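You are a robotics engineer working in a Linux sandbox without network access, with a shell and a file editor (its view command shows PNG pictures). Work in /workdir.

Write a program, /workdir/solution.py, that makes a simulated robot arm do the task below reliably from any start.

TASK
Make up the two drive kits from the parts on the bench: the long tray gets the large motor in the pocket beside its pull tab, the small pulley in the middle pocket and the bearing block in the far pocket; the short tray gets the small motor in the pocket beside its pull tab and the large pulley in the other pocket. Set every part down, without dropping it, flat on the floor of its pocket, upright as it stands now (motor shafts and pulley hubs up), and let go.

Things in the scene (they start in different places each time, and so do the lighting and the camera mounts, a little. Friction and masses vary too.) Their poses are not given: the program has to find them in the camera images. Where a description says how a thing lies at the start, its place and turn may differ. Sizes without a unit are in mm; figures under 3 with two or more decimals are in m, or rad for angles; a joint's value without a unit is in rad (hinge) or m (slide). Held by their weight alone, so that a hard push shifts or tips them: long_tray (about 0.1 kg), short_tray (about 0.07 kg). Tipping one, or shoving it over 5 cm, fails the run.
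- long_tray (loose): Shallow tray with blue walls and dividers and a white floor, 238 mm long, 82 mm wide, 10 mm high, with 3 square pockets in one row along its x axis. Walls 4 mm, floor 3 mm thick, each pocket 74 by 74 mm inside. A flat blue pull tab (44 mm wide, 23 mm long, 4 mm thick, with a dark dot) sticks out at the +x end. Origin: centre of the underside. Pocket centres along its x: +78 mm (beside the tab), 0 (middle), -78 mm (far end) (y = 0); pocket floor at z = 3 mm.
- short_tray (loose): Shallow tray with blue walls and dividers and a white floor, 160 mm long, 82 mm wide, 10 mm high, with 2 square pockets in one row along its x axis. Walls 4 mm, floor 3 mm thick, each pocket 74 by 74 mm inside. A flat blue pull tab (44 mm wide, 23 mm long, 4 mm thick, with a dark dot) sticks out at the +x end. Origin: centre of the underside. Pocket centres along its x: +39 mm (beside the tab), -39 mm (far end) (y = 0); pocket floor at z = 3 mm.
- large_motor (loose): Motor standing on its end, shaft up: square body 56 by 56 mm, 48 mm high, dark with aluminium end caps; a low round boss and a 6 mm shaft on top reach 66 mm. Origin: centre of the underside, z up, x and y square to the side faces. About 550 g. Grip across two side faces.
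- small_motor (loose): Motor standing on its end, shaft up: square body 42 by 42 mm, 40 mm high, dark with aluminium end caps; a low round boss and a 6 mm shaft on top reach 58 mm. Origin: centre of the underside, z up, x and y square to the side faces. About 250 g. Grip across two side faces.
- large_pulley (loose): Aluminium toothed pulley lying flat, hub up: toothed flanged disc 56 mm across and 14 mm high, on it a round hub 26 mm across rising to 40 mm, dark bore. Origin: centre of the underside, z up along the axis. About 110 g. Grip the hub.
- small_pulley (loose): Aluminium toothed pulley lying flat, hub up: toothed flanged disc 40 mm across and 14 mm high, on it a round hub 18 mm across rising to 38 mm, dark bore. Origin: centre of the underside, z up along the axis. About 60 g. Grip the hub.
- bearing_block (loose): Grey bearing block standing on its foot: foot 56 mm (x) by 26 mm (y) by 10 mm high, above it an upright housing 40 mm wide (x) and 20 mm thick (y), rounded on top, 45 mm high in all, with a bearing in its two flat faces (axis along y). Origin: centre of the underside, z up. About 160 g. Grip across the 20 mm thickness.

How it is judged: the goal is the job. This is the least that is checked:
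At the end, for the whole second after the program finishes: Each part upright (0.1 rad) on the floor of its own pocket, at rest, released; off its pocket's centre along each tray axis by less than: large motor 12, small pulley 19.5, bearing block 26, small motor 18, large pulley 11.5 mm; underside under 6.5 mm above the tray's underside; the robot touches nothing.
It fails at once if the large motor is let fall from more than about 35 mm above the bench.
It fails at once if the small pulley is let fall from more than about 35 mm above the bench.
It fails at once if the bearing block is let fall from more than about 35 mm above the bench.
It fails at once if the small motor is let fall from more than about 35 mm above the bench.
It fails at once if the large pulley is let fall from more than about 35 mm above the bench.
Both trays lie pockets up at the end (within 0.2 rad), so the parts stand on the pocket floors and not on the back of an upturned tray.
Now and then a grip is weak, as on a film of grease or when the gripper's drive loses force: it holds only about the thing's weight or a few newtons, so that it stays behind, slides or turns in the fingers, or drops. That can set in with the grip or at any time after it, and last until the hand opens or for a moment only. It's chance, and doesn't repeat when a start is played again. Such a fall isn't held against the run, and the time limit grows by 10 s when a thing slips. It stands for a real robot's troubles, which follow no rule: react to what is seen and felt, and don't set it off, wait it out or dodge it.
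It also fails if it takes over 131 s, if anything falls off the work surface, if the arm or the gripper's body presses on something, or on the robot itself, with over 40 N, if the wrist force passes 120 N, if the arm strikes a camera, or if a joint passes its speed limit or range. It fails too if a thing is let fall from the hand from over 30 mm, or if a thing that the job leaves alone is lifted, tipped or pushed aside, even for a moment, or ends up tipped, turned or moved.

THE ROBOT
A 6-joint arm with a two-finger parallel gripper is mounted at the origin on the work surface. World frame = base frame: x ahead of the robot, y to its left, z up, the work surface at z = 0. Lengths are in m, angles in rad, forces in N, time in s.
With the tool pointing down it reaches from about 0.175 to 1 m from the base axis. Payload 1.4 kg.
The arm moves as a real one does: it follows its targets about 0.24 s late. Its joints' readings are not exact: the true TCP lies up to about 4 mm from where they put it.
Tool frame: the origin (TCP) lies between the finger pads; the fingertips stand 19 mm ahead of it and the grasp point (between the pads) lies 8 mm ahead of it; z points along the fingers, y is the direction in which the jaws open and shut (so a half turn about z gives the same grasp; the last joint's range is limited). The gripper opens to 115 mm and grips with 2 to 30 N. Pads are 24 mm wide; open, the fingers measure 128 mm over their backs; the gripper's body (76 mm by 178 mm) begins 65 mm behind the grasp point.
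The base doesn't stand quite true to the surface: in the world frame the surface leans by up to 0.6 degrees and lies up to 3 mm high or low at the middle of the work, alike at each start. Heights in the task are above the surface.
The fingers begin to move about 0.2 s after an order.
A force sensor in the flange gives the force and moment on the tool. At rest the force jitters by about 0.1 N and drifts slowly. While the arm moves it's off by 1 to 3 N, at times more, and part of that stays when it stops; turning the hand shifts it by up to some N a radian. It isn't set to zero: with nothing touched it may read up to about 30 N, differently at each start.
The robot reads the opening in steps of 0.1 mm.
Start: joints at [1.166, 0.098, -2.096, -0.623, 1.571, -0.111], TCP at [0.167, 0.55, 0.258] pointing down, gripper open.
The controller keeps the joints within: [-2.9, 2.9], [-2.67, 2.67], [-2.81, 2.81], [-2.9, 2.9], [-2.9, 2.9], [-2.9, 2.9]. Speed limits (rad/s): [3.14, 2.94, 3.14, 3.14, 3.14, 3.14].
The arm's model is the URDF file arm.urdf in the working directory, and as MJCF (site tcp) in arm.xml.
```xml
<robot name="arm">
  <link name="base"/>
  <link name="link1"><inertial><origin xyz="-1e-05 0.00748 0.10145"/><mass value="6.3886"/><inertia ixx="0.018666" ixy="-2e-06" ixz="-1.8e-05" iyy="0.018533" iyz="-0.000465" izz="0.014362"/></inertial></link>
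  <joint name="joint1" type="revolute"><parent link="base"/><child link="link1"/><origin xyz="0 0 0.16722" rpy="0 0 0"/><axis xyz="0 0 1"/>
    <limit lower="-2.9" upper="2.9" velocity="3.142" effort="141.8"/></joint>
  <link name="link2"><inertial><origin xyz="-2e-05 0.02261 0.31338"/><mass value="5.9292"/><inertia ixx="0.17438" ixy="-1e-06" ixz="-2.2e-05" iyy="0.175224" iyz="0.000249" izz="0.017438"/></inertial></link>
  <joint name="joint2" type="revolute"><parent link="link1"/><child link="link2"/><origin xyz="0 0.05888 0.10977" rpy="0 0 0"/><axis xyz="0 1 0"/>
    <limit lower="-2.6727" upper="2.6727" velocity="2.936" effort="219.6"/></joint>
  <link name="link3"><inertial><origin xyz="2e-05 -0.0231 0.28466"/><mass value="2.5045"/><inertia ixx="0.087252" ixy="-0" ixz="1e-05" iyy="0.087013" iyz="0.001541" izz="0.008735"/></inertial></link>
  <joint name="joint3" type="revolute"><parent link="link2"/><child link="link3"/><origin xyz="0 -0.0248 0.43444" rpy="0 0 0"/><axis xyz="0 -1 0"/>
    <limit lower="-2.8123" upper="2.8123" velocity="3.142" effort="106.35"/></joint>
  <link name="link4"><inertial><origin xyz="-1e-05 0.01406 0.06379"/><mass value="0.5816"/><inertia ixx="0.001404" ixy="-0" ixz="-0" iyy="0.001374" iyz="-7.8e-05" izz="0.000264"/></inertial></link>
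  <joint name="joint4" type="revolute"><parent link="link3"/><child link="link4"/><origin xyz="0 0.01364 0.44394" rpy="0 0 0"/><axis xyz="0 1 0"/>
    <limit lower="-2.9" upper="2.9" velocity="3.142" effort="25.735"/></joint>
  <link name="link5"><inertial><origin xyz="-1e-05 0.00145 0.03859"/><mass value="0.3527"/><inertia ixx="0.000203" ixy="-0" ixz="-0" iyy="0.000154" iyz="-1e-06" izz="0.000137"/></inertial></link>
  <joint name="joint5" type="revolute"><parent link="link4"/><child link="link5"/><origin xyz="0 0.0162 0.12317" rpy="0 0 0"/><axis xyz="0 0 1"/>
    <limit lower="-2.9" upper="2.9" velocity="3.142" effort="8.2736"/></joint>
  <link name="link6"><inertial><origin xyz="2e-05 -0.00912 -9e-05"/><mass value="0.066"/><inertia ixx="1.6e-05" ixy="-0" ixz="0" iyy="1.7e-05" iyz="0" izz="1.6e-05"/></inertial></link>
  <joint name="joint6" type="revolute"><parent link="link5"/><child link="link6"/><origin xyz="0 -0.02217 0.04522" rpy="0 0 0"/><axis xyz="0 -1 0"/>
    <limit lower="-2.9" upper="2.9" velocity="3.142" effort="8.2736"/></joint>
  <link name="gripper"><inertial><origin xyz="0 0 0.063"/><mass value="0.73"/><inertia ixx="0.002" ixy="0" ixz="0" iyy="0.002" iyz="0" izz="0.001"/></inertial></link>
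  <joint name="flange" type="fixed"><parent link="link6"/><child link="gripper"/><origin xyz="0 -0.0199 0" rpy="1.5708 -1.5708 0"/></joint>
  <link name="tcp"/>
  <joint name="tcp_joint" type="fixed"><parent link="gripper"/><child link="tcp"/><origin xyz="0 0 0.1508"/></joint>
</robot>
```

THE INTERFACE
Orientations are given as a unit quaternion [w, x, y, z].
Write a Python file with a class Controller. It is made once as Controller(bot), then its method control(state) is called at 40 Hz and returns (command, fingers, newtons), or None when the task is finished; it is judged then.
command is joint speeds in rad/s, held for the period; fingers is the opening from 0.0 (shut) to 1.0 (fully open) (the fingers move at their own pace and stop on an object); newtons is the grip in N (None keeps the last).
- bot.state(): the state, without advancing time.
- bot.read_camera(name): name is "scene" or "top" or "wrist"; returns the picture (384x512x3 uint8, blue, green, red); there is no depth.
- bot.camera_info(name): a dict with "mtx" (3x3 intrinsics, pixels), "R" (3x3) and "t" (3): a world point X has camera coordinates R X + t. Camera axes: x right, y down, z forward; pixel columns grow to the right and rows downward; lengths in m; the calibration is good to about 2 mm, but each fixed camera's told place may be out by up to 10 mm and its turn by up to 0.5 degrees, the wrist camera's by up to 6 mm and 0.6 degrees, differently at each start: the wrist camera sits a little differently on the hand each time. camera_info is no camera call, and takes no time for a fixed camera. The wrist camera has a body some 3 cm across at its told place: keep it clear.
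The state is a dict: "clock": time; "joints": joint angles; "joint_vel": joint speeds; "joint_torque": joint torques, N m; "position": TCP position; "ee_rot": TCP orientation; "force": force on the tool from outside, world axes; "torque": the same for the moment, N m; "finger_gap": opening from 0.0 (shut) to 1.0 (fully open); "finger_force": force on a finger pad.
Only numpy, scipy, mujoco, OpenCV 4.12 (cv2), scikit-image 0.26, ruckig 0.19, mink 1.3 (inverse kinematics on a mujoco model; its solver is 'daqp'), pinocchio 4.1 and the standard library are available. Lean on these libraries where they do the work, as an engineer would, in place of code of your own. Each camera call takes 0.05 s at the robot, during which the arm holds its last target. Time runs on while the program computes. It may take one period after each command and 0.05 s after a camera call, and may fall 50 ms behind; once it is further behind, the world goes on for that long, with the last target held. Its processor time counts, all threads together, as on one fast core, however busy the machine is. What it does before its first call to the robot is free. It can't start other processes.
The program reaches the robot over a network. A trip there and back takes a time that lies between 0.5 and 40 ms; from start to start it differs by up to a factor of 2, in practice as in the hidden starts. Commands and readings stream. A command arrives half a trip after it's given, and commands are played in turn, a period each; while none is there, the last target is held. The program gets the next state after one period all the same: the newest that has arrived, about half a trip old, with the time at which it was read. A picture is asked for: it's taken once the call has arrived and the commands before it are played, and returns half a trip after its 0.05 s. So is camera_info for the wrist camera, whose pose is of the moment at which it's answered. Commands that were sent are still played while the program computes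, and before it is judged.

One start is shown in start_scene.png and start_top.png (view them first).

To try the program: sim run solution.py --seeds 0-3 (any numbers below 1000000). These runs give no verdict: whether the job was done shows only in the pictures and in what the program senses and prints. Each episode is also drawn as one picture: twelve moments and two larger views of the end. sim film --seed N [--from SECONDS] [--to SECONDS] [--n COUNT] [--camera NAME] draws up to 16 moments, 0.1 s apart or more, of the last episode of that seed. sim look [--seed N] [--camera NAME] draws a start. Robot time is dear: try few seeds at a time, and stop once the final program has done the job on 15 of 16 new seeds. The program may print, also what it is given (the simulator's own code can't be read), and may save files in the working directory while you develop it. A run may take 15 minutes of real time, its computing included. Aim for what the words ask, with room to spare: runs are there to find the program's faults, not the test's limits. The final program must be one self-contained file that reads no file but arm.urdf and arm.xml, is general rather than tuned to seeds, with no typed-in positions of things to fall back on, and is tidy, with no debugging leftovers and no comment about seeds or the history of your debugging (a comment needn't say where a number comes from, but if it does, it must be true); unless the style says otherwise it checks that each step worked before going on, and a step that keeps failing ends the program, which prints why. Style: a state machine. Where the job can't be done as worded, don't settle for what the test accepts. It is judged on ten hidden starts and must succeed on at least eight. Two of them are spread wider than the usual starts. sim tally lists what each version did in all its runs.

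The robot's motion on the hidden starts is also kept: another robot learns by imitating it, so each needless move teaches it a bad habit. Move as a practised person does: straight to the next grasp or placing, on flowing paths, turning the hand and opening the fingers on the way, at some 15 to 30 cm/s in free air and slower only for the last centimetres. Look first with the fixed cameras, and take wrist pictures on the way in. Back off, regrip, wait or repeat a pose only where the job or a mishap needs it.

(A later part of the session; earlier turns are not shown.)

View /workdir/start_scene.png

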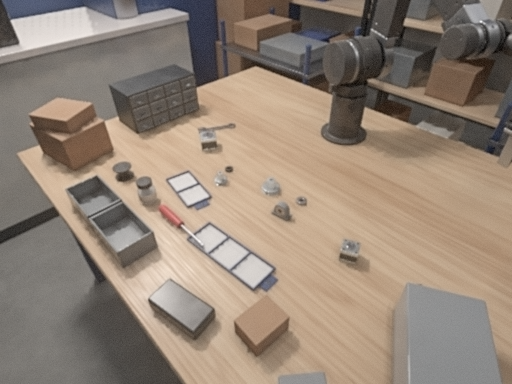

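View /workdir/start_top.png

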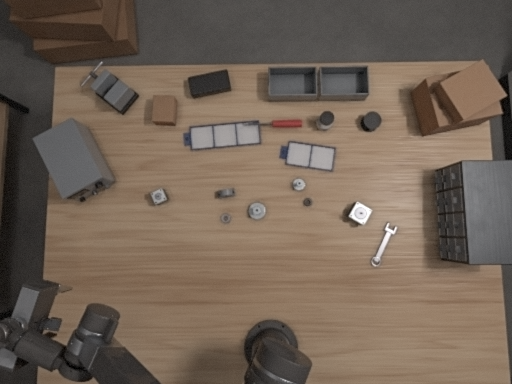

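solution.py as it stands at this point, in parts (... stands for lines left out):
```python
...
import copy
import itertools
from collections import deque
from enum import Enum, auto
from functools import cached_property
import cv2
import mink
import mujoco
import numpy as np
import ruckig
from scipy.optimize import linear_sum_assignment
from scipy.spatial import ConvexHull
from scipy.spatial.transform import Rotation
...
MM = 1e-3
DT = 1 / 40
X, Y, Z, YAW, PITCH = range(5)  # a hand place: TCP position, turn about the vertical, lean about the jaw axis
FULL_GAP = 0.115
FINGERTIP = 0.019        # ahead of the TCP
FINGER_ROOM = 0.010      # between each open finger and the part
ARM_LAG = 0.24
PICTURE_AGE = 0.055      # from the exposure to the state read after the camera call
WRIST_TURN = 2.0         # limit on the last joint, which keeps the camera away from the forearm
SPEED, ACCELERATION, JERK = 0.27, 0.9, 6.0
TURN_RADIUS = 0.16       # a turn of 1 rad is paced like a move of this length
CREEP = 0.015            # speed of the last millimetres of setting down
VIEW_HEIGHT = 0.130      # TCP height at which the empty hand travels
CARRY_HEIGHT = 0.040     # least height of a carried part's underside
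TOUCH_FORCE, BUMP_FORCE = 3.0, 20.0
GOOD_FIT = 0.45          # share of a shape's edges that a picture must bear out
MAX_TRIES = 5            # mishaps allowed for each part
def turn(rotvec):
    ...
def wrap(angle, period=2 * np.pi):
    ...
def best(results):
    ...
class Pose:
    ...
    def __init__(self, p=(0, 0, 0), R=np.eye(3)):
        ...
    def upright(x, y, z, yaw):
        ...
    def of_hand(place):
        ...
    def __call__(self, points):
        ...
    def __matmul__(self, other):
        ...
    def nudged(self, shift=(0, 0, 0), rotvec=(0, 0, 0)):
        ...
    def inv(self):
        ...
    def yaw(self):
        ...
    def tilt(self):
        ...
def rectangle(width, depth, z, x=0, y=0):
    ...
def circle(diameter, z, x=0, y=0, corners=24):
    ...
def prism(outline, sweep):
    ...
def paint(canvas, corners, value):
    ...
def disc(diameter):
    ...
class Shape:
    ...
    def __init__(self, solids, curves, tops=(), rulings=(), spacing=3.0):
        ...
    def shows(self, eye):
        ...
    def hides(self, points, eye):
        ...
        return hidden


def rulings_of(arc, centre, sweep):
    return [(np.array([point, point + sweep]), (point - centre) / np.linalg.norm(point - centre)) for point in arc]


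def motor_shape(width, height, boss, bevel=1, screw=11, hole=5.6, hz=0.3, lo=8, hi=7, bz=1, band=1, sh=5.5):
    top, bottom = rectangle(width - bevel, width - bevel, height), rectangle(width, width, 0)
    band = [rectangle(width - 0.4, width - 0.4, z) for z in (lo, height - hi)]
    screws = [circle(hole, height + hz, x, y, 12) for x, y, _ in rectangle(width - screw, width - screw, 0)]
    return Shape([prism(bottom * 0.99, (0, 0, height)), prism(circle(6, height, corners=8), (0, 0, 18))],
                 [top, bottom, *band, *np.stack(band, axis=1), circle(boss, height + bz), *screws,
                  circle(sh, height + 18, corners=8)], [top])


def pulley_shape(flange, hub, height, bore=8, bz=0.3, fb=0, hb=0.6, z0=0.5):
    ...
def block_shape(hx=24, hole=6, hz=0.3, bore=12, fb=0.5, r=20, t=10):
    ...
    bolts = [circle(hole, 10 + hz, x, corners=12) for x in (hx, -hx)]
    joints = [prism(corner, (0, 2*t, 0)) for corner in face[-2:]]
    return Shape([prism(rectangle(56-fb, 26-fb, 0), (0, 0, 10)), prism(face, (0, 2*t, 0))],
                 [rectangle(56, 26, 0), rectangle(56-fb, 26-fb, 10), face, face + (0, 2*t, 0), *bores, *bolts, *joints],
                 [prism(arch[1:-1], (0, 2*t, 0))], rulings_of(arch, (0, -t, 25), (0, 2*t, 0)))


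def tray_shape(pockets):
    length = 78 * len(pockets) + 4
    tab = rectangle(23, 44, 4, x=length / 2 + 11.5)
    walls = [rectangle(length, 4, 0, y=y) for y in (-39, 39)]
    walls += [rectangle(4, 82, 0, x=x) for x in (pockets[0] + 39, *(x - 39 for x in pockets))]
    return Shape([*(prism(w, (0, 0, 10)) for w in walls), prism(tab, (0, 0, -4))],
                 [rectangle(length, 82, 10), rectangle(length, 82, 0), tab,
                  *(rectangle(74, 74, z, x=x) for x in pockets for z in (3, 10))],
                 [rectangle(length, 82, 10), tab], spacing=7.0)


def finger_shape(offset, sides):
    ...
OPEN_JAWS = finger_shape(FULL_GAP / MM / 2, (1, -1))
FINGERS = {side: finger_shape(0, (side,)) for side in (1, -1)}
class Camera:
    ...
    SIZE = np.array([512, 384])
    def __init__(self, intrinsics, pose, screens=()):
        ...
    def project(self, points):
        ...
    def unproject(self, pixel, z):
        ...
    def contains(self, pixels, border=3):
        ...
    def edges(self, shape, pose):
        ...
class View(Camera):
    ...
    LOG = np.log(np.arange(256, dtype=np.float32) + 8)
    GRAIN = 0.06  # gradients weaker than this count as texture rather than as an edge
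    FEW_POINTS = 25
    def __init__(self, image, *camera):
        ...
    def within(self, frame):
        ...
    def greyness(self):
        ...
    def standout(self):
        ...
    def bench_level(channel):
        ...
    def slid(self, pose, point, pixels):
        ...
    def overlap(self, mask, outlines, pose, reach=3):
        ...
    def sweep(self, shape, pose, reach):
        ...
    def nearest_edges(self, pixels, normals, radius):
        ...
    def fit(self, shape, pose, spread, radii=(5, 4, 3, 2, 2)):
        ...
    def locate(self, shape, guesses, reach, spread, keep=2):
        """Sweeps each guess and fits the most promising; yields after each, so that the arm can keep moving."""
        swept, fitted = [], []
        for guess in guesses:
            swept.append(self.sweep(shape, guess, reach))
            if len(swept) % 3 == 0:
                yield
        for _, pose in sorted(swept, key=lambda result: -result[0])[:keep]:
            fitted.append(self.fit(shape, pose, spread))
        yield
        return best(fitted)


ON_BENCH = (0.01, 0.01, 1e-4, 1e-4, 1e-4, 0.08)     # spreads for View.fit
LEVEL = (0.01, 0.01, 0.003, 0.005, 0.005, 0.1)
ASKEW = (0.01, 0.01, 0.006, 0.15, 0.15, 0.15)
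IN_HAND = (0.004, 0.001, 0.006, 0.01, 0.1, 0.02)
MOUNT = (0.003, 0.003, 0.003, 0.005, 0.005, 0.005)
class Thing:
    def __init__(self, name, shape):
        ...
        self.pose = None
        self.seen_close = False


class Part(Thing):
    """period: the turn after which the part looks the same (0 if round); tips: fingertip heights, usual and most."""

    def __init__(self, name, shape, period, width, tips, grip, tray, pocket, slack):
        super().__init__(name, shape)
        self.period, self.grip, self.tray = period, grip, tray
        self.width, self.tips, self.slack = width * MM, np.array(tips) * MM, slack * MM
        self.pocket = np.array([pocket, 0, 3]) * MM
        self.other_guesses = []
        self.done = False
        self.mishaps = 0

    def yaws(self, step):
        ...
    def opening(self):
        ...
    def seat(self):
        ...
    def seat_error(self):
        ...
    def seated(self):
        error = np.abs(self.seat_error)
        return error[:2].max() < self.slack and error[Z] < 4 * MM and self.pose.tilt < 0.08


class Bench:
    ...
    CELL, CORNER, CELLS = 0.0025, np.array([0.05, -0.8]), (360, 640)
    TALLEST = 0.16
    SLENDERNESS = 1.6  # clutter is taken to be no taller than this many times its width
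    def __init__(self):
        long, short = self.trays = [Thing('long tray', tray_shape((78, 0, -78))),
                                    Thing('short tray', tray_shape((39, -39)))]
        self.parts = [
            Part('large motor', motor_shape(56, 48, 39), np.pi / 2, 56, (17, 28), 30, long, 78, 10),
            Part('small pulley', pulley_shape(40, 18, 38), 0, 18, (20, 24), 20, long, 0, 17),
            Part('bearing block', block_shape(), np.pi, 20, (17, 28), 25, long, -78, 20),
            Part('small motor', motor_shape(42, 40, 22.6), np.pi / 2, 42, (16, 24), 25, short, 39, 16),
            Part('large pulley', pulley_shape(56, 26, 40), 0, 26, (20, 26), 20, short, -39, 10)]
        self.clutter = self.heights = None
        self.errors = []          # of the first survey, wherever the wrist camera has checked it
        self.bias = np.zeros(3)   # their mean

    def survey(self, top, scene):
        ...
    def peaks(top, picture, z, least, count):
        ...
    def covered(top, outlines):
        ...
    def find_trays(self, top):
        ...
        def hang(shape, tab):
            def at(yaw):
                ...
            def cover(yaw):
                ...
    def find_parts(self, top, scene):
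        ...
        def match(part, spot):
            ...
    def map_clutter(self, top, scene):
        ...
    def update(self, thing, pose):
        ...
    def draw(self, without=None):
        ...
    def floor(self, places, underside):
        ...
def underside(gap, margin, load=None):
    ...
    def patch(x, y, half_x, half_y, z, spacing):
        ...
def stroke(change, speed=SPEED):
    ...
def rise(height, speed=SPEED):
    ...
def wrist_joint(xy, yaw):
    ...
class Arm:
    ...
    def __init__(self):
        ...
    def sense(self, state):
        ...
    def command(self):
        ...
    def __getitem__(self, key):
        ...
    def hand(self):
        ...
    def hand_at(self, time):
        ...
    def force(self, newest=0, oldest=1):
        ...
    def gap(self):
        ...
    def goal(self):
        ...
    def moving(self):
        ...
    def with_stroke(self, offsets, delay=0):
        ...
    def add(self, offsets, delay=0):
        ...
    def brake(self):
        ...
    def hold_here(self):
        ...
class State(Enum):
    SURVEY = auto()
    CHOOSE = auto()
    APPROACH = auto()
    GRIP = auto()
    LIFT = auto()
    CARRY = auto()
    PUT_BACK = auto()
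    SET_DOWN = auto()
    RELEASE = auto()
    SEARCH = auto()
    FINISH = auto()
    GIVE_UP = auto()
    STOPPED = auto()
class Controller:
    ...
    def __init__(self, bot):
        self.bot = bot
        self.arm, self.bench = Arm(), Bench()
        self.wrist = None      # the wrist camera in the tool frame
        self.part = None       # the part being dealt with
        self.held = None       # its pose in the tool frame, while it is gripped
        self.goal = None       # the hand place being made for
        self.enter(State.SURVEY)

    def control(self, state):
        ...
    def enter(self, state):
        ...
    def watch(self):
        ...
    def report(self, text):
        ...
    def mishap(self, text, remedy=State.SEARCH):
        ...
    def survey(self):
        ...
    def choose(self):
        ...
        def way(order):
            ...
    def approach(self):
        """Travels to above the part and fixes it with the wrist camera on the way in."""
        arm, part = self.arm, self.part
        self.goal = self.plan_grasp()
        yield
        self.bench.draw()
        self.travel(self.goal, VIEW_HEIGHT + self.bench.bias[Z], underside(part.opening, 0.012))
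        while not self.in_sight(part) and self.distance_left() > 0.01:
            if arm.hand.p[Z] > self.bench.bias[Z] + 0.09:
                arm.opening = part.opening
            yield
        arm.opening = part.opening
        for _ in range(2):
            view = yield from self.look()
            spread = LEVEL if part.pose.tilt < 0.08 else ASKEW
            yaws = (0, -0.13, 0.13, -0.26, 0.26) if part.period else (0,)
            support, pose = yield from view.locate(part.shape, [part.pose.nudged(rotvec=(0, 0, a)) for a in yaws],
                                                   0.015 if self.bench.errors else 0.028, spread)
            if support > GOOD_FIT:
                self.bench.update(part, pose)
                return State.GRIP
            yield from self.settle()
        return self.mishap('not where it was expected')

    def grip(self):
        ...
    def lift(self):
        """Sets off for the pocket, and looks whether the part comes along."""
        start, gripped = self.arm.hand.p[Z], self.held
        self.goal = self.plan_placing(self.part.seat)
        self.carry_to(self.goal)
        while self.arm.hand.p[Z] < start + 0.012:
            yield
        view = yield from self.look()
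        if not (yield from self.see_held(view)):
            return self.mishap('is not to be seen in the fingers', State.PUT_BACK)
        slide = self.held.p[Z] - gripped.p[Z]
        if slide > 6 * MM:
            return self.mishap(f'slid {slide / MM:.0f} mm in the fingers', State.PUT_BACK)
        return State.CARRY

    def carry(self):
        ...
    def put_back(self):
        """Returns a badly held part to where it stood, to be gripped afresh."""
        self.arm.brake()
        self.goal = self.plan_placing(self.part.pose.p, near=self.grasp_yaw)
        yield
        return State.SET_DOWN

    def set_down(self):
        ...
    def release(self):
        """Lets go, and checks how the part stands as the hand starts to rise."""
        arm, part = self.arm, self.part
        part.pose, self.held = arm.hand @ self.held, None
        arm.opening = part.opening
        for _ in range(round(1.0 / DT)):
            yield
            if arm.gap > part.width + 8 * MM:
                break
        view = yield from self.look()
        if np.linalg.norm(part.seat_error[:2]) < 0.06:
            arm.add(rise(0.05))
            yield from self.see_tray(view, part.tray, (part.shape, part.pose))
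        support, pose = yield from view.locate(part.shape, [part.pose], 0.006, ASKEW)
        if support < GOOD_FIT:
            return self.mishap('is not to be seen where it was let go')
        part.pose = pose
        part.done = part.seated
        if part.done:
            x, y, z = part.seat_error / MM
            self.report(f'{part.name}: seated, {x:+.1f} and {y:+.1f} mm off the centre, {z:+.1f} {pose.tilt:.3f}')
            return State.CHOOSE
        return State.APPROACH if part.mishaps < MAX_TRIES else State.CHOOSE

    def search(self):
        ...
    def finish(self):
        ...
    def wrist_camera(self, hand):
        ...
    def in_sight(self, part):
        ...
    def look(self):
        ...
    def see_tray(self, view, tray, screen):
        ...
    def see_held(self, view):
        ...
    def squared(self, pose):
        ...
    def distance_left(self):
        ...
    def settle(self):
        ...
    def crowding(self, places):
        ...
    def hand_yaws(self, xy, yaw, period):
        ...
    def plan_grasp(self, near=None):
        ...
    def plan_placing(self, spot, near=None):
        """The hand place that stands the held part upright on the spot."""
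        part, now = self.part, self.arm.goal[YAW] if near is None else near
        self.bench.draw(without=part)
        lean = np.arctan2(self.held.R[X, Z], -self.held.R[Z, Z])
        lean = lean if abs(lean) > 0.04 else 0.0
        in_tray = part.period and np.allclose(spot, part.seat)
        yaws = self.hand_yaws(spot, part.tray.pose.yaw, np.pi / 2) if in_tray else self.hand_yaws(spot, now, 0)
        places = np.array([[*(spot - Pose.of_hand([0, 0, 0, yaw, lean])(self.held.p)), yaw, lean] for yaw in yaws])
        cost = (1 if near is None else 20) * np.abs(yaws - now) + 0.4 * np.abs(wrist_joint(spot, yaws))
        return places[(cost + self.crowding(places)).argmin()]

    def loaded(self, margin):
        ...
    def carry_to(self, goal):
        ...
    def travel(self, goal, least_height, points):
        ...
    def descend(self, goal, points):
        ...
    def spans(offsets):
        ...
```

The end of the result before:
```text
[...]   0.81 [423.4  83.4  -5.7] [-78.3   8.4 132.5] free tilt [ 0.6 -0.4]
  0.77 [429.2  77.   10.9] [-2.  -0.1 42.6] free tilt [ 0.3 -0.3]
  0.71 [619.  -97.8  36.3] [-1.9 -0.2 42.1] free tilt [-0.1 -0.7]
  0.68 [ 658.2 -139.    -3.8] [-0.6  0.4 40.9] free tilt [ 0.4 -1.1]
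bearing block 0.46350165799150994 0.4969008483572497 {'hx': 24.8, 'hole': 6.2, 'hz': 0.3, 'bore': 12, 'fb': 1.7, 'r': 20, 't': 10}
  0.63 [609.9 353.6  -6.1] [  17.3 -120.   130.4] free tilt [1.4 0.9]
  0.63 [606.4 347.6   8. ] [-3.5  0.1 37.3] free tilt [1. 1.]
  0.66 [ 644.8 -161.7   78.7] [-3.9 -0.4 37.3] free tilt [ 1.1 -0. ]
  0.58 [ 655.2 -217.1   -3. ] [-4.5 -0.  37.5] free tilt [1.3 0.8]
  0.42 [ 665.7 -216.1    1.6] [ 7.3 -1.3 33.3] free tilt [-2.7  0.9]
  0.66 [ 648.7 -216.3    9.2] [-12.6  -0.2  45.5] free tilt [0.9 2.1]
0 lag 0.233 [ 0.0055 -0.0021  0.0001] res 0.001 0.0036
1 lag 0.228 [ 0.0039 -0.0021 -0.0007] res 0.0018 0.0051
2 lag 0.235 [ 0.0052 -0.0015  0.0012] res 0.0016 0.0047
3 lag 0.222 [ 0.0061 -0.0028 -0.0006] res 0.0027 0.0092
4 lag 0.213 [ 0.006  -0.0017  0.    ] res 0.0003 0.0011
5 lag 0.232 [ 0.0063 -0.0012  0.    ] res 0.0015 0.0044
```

```bash
cd /workdir; python3 - <<'EOF'
s=open('solution.py').read()
def rep(a,b):
    global s
    assert s.count(a)==1,(s.count(a),a); s=s.replace(a,b)
a=s.index('def motor_shape');b=s.index('def tray_shape')
s=s[:a]+'''def motor_shape(width, height, boss):
    top, bottom = rectangle(width - 0.7, width - 0.7, height), rectangle(width, width, 0)
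    band = [rectangle(width - 0.4, width - 0.4, z) for z in (8.5, height - 7.2)]
    screws = [circle(5.6, height, x, y, 12) for x, y, _ in rectangle(width - 11, width - 11, 0)]
    return Shape([prism(top, (0, 0, -height)), prism(circle(6, height, corners=8), (0, 0, 18))],
                 [top, bottom, *band, *np.stack(band, axis=1), circle(boss, height + 1.5), *screws,
                  circle(6, height + 18, corners=8)], [top])


def pulley_shape(flange, hub, height):
    rim, crown, drop = circle(flange, 14), circle(hub - 0.4, height), (0, 0, 14 - height)
    return Shape([prism(rim, (0, 0, -14)), prism(crown, drop)],
                 [circle(flange, 1.5), rim, crown, circle(8, height + 0.3, corners=16)],
                 [rim, crown], rulings_of(crown, (0, 0, height), drop))


def block_shape():
    a, depth = np.linspace(0, np.pi, 13), (0, 20, 0)
    arch = np.c_[20 * np.cos(a), np.full(13, -10), 25 + 20 * np.sin(a)]
    face, foot = np.vstack([arch, [[-20, -10, 10], [20, -10, 10]]]), rectangle(55, 25, 10)
    bores = [circle(12, y, y=25, corners=16)[:, [X, Z, Y]] for y in (10, -10)]
    bolts = [circle(6.2, 10.3, x, corners=12) for x in (24.5, -24.5)]
    return Shape([prism(foot, (0, 0, -10)), prism(face, depth)],
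                 [rectangle(56, 26, 0), foot, face, face + depth, *bores, *bolts, *(prism(c, depth) for c in face[-2:])],
                 [prism(arch[1:-1], depth)], rulings_of(arch, (0, -10, 25), depth))


'''+s[b:]
rep("motor_shape(56, 48, 39), np.pi / 2, 56, (17, 28), 30, long, 78, 10)","motor_shape(56, 48, 40.5), np.pi / 2, 56, (16, 28), 30, long, 78)")
rep("18, (20, 24), 20, long, 0, 17)","18, (19, 23), 20, long, 0)")
rep("(17, 28), 25, long, -78, 20)","(16, 28), 25, long, -78)")
rep("motor_shape(42, 40, 22.6), np.pi / 2, 42, (16, 24), 25, short, 39, 16)","motor_shape(42, 40, 23), np.pi / 2, 42, (15, 24), 25, short, 39)")
rep("(20, 26), 20, short, -39, 10)","(19, 25), 20, short, -39)")
rep("tray, pocket, slack):","tray, pocket):")
rep("self.width, self.tips, self.slack = width * MM, np.array(tips) * MM, slack * MM","self.width, self.tips = width * MM, np.array(tips) * MM")
rep('''        error = np.abs(self.seat_error)
        return error[:2].max() < self.slack and error[Z] < 4 * MM and self.pose.tilt < 0.08
''','''        """Whether it stands upright and wholly between its pocket's walls, so that only the floor can bear it."""
        outline = (self.tray.pose.inv @ self.pose)(self.shape.solids[0]) - self.pocket
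        return np.abs(outline[:, :2]).max() < 37.5 * MM and abs(self.seat_error[Z]) < 6 * MM and self.pose.tilt < 0.1
''')
rep('''        swept, fitted = [], []
''','''        swept, fitted = [], [self.fit(shape, guesses[0], spread)]
''')
rep('''        while not self.in_sight(part) and self.distance_left() > 0.01:
            if arm.hand.p[Z] > self.bench.bias[Z] + 0.09:
                arm.opening = part.opening
            yield
        arm.opening = part.opening
''','''        while arm.moving and arm.hand.p[Z] < self.bench.bias[Z] + 0.09:
            yield
        arm.opening = part.opening
        for _ in self.settle():
            if self.in_sight(part):
                break
            yield
''')
rep('''        self.goal = self.plan_placing(self.part.seat)
''','''        self.goal, self.bound_for_pocket = self.plan_placing(self.part.seat), True
''')
rep('''        self.goal = self.plan_placing(self.part.pose.p, near=self.grasp_yaw)
''','''        self.goal, self.bound_for_pocket = self.plan_placing(self.part.pose.p, near=self.grasp_yaw), False
''')
rep('''        self.goal = None       # the hand place being made for
''','''        self.goal = None       # the hand place being made for
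        self.grasp_yaw = None
        self.bound_for_pocket = True
''')
rep('''        if np.linalg.norm(part.seat_error[:2]) < 0.06:
''','''        if self.bound_for_pocket:
''')
rep('''        return State.APPROACH if part.mishaps < MAX_TRIES else State.CHOOSE

    def search''','''        if self.bound_for_pocket:
            self.mishap('does not stand right in its pocket')
        if part.mishaps >= MAX_TRIES:
            return State.CHOOSE
        return State.APPROACH if self.bound_for_pocket else State.GRIP

    def search''')
rep("lean if abs(lean) > 0.04","lean if abs(lean) > 0.06")
open('solution.py','w').write(s)
EOF
sim run dev/dbg.py --seeds 0-3
```

```text
seed 0: ran (38.15 s, 0.62 s of it while the program computed)
  peaks (forces smoothed over 0.04 s; joint_speed as a share of its limit): {'wrist_N': 9.79, 'joint_speed': 0.25}
  printed:
    tag 15831734_12846
      6.9 s  small motor: seated, -1.4 and -1.7 mm off the centre, -2.5 0.011
     13.7 s  bearing block: does not stand right in its pocket
     18.0 s  bearing block: seated, -1.6 and -1.7 mm off the centre, -0.9 0.040
     24.4 s  large pulley: seated, -0.1 and -4.3 mm off the centre, +0.8 0.016
     30.1 s  small pulley: seated, -1.6 and -3.1 mm off the centre, +2.1 0.025
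     35.9 s  large motor: seated, +0.5 and -3.5 mm off the centre, -0.9 0.034
     36.8 s  both kits are made up
seed 1: ran (37.83 s, 0.71 s of it while the program computed)
  peaks (forces smoothed over 0.04 s; joint_speed as a share of its limit): {'wrist_N': 10.67, 'joint_speed': 0.33}
  printed:
    tag 15831859_12845
      7.3 s  small motor: seated, +1.0 and +2.1 mm off the centre, -2.7 0.046
     14.6 s  large motor: seated, -0.6 and -0.8 mm off the centre, -1.7 0.028
     19.4 s  small pulley: seated, +0.0 and -0.8 mm off the centre, +1.7 0.025
     26.4 s  bearing block: seated, -0.3 and -1.9 mm off the centre, +0.5 0.076
     29.6 s  large pulley: slipped out of the fingers
     35.6 s  large pulley: seated, -0.7 and -3.8 mm off the centre, +0.4 0.016
     36.5 s  both kits are made up
seed 2: ran (33.28 s, 0.64 s of it while the program computed)
  peaks (forces smoothed over 0.04 s; joint_speed as a share of its limit): {'wrist_N': 15.05, 'joint_speed': 0.26}
  printed:
    tag 15831735_12848
      7.7 s  large pulley: seated, +0.3 and -2.1 mm off the centre, +1.7 0.018
     13.6 s  small motor: seated, -0.6 and -3.1 mm off the centre, -2.7 0.018
     19.9 s  small pulley: seated, -1.0 and -2.5 mm off the centre, -0.2 0.004
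     25.8 s  bearing block: seated, -3.1 and -4.8 mm off the centre, +0.7 0.063
     31.1 s  large motor: seated, -0.8 and -2.1 mm off the centre, -0.7 0.010
     32.0 s  both kits are made up
seed 3: ran (53.97 s, 0.65 s of it while the program computed)
  peaks (forces smoothed over 0.04 s; joint_speed as a share of its limit): {'wrist_N': 11.45, 'joint_speed': 0.54}
  printed:
    tag 15831814_12850
      6.8 s  small pulley: seated, +1.6 and -1.7 mm off the centre, +3.7 0.019
     13.1 s  large pulley: seated, -0.0 and -0.9 mm off the centre, +0.7 0.023
     22.4 s  bearing block: does not stand right in its pocket
     26.6 s  bearing block: does not stand right in its pocket
     30.7 s  bearing block: does not stand right in its pocket
     34.9 s  bearing block: does not stand right in its pocket
     39.0 s  bearing block: does not stand right in its pocket
     45.8 s  small motor: seated, -1.7 and -0.5 mm off the centre, -2.4 0.023
     51.8 s  large motor: seated, -0.7 and -1.3 mm off the centre, -1.3 0.021
     52.7 s  stopping: gave up on the bearing block
seed 0 drawn, picture: /workdir/pics/film_19_0.png
seed 1 drawn, picture: /workdir/pics/film_19_1.png
seed 2 drawn, picture: /workdir/pics/film_19_2.png
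seed 3 drawn, picture: /workdir/pics/film_19_3.png
4 run
```

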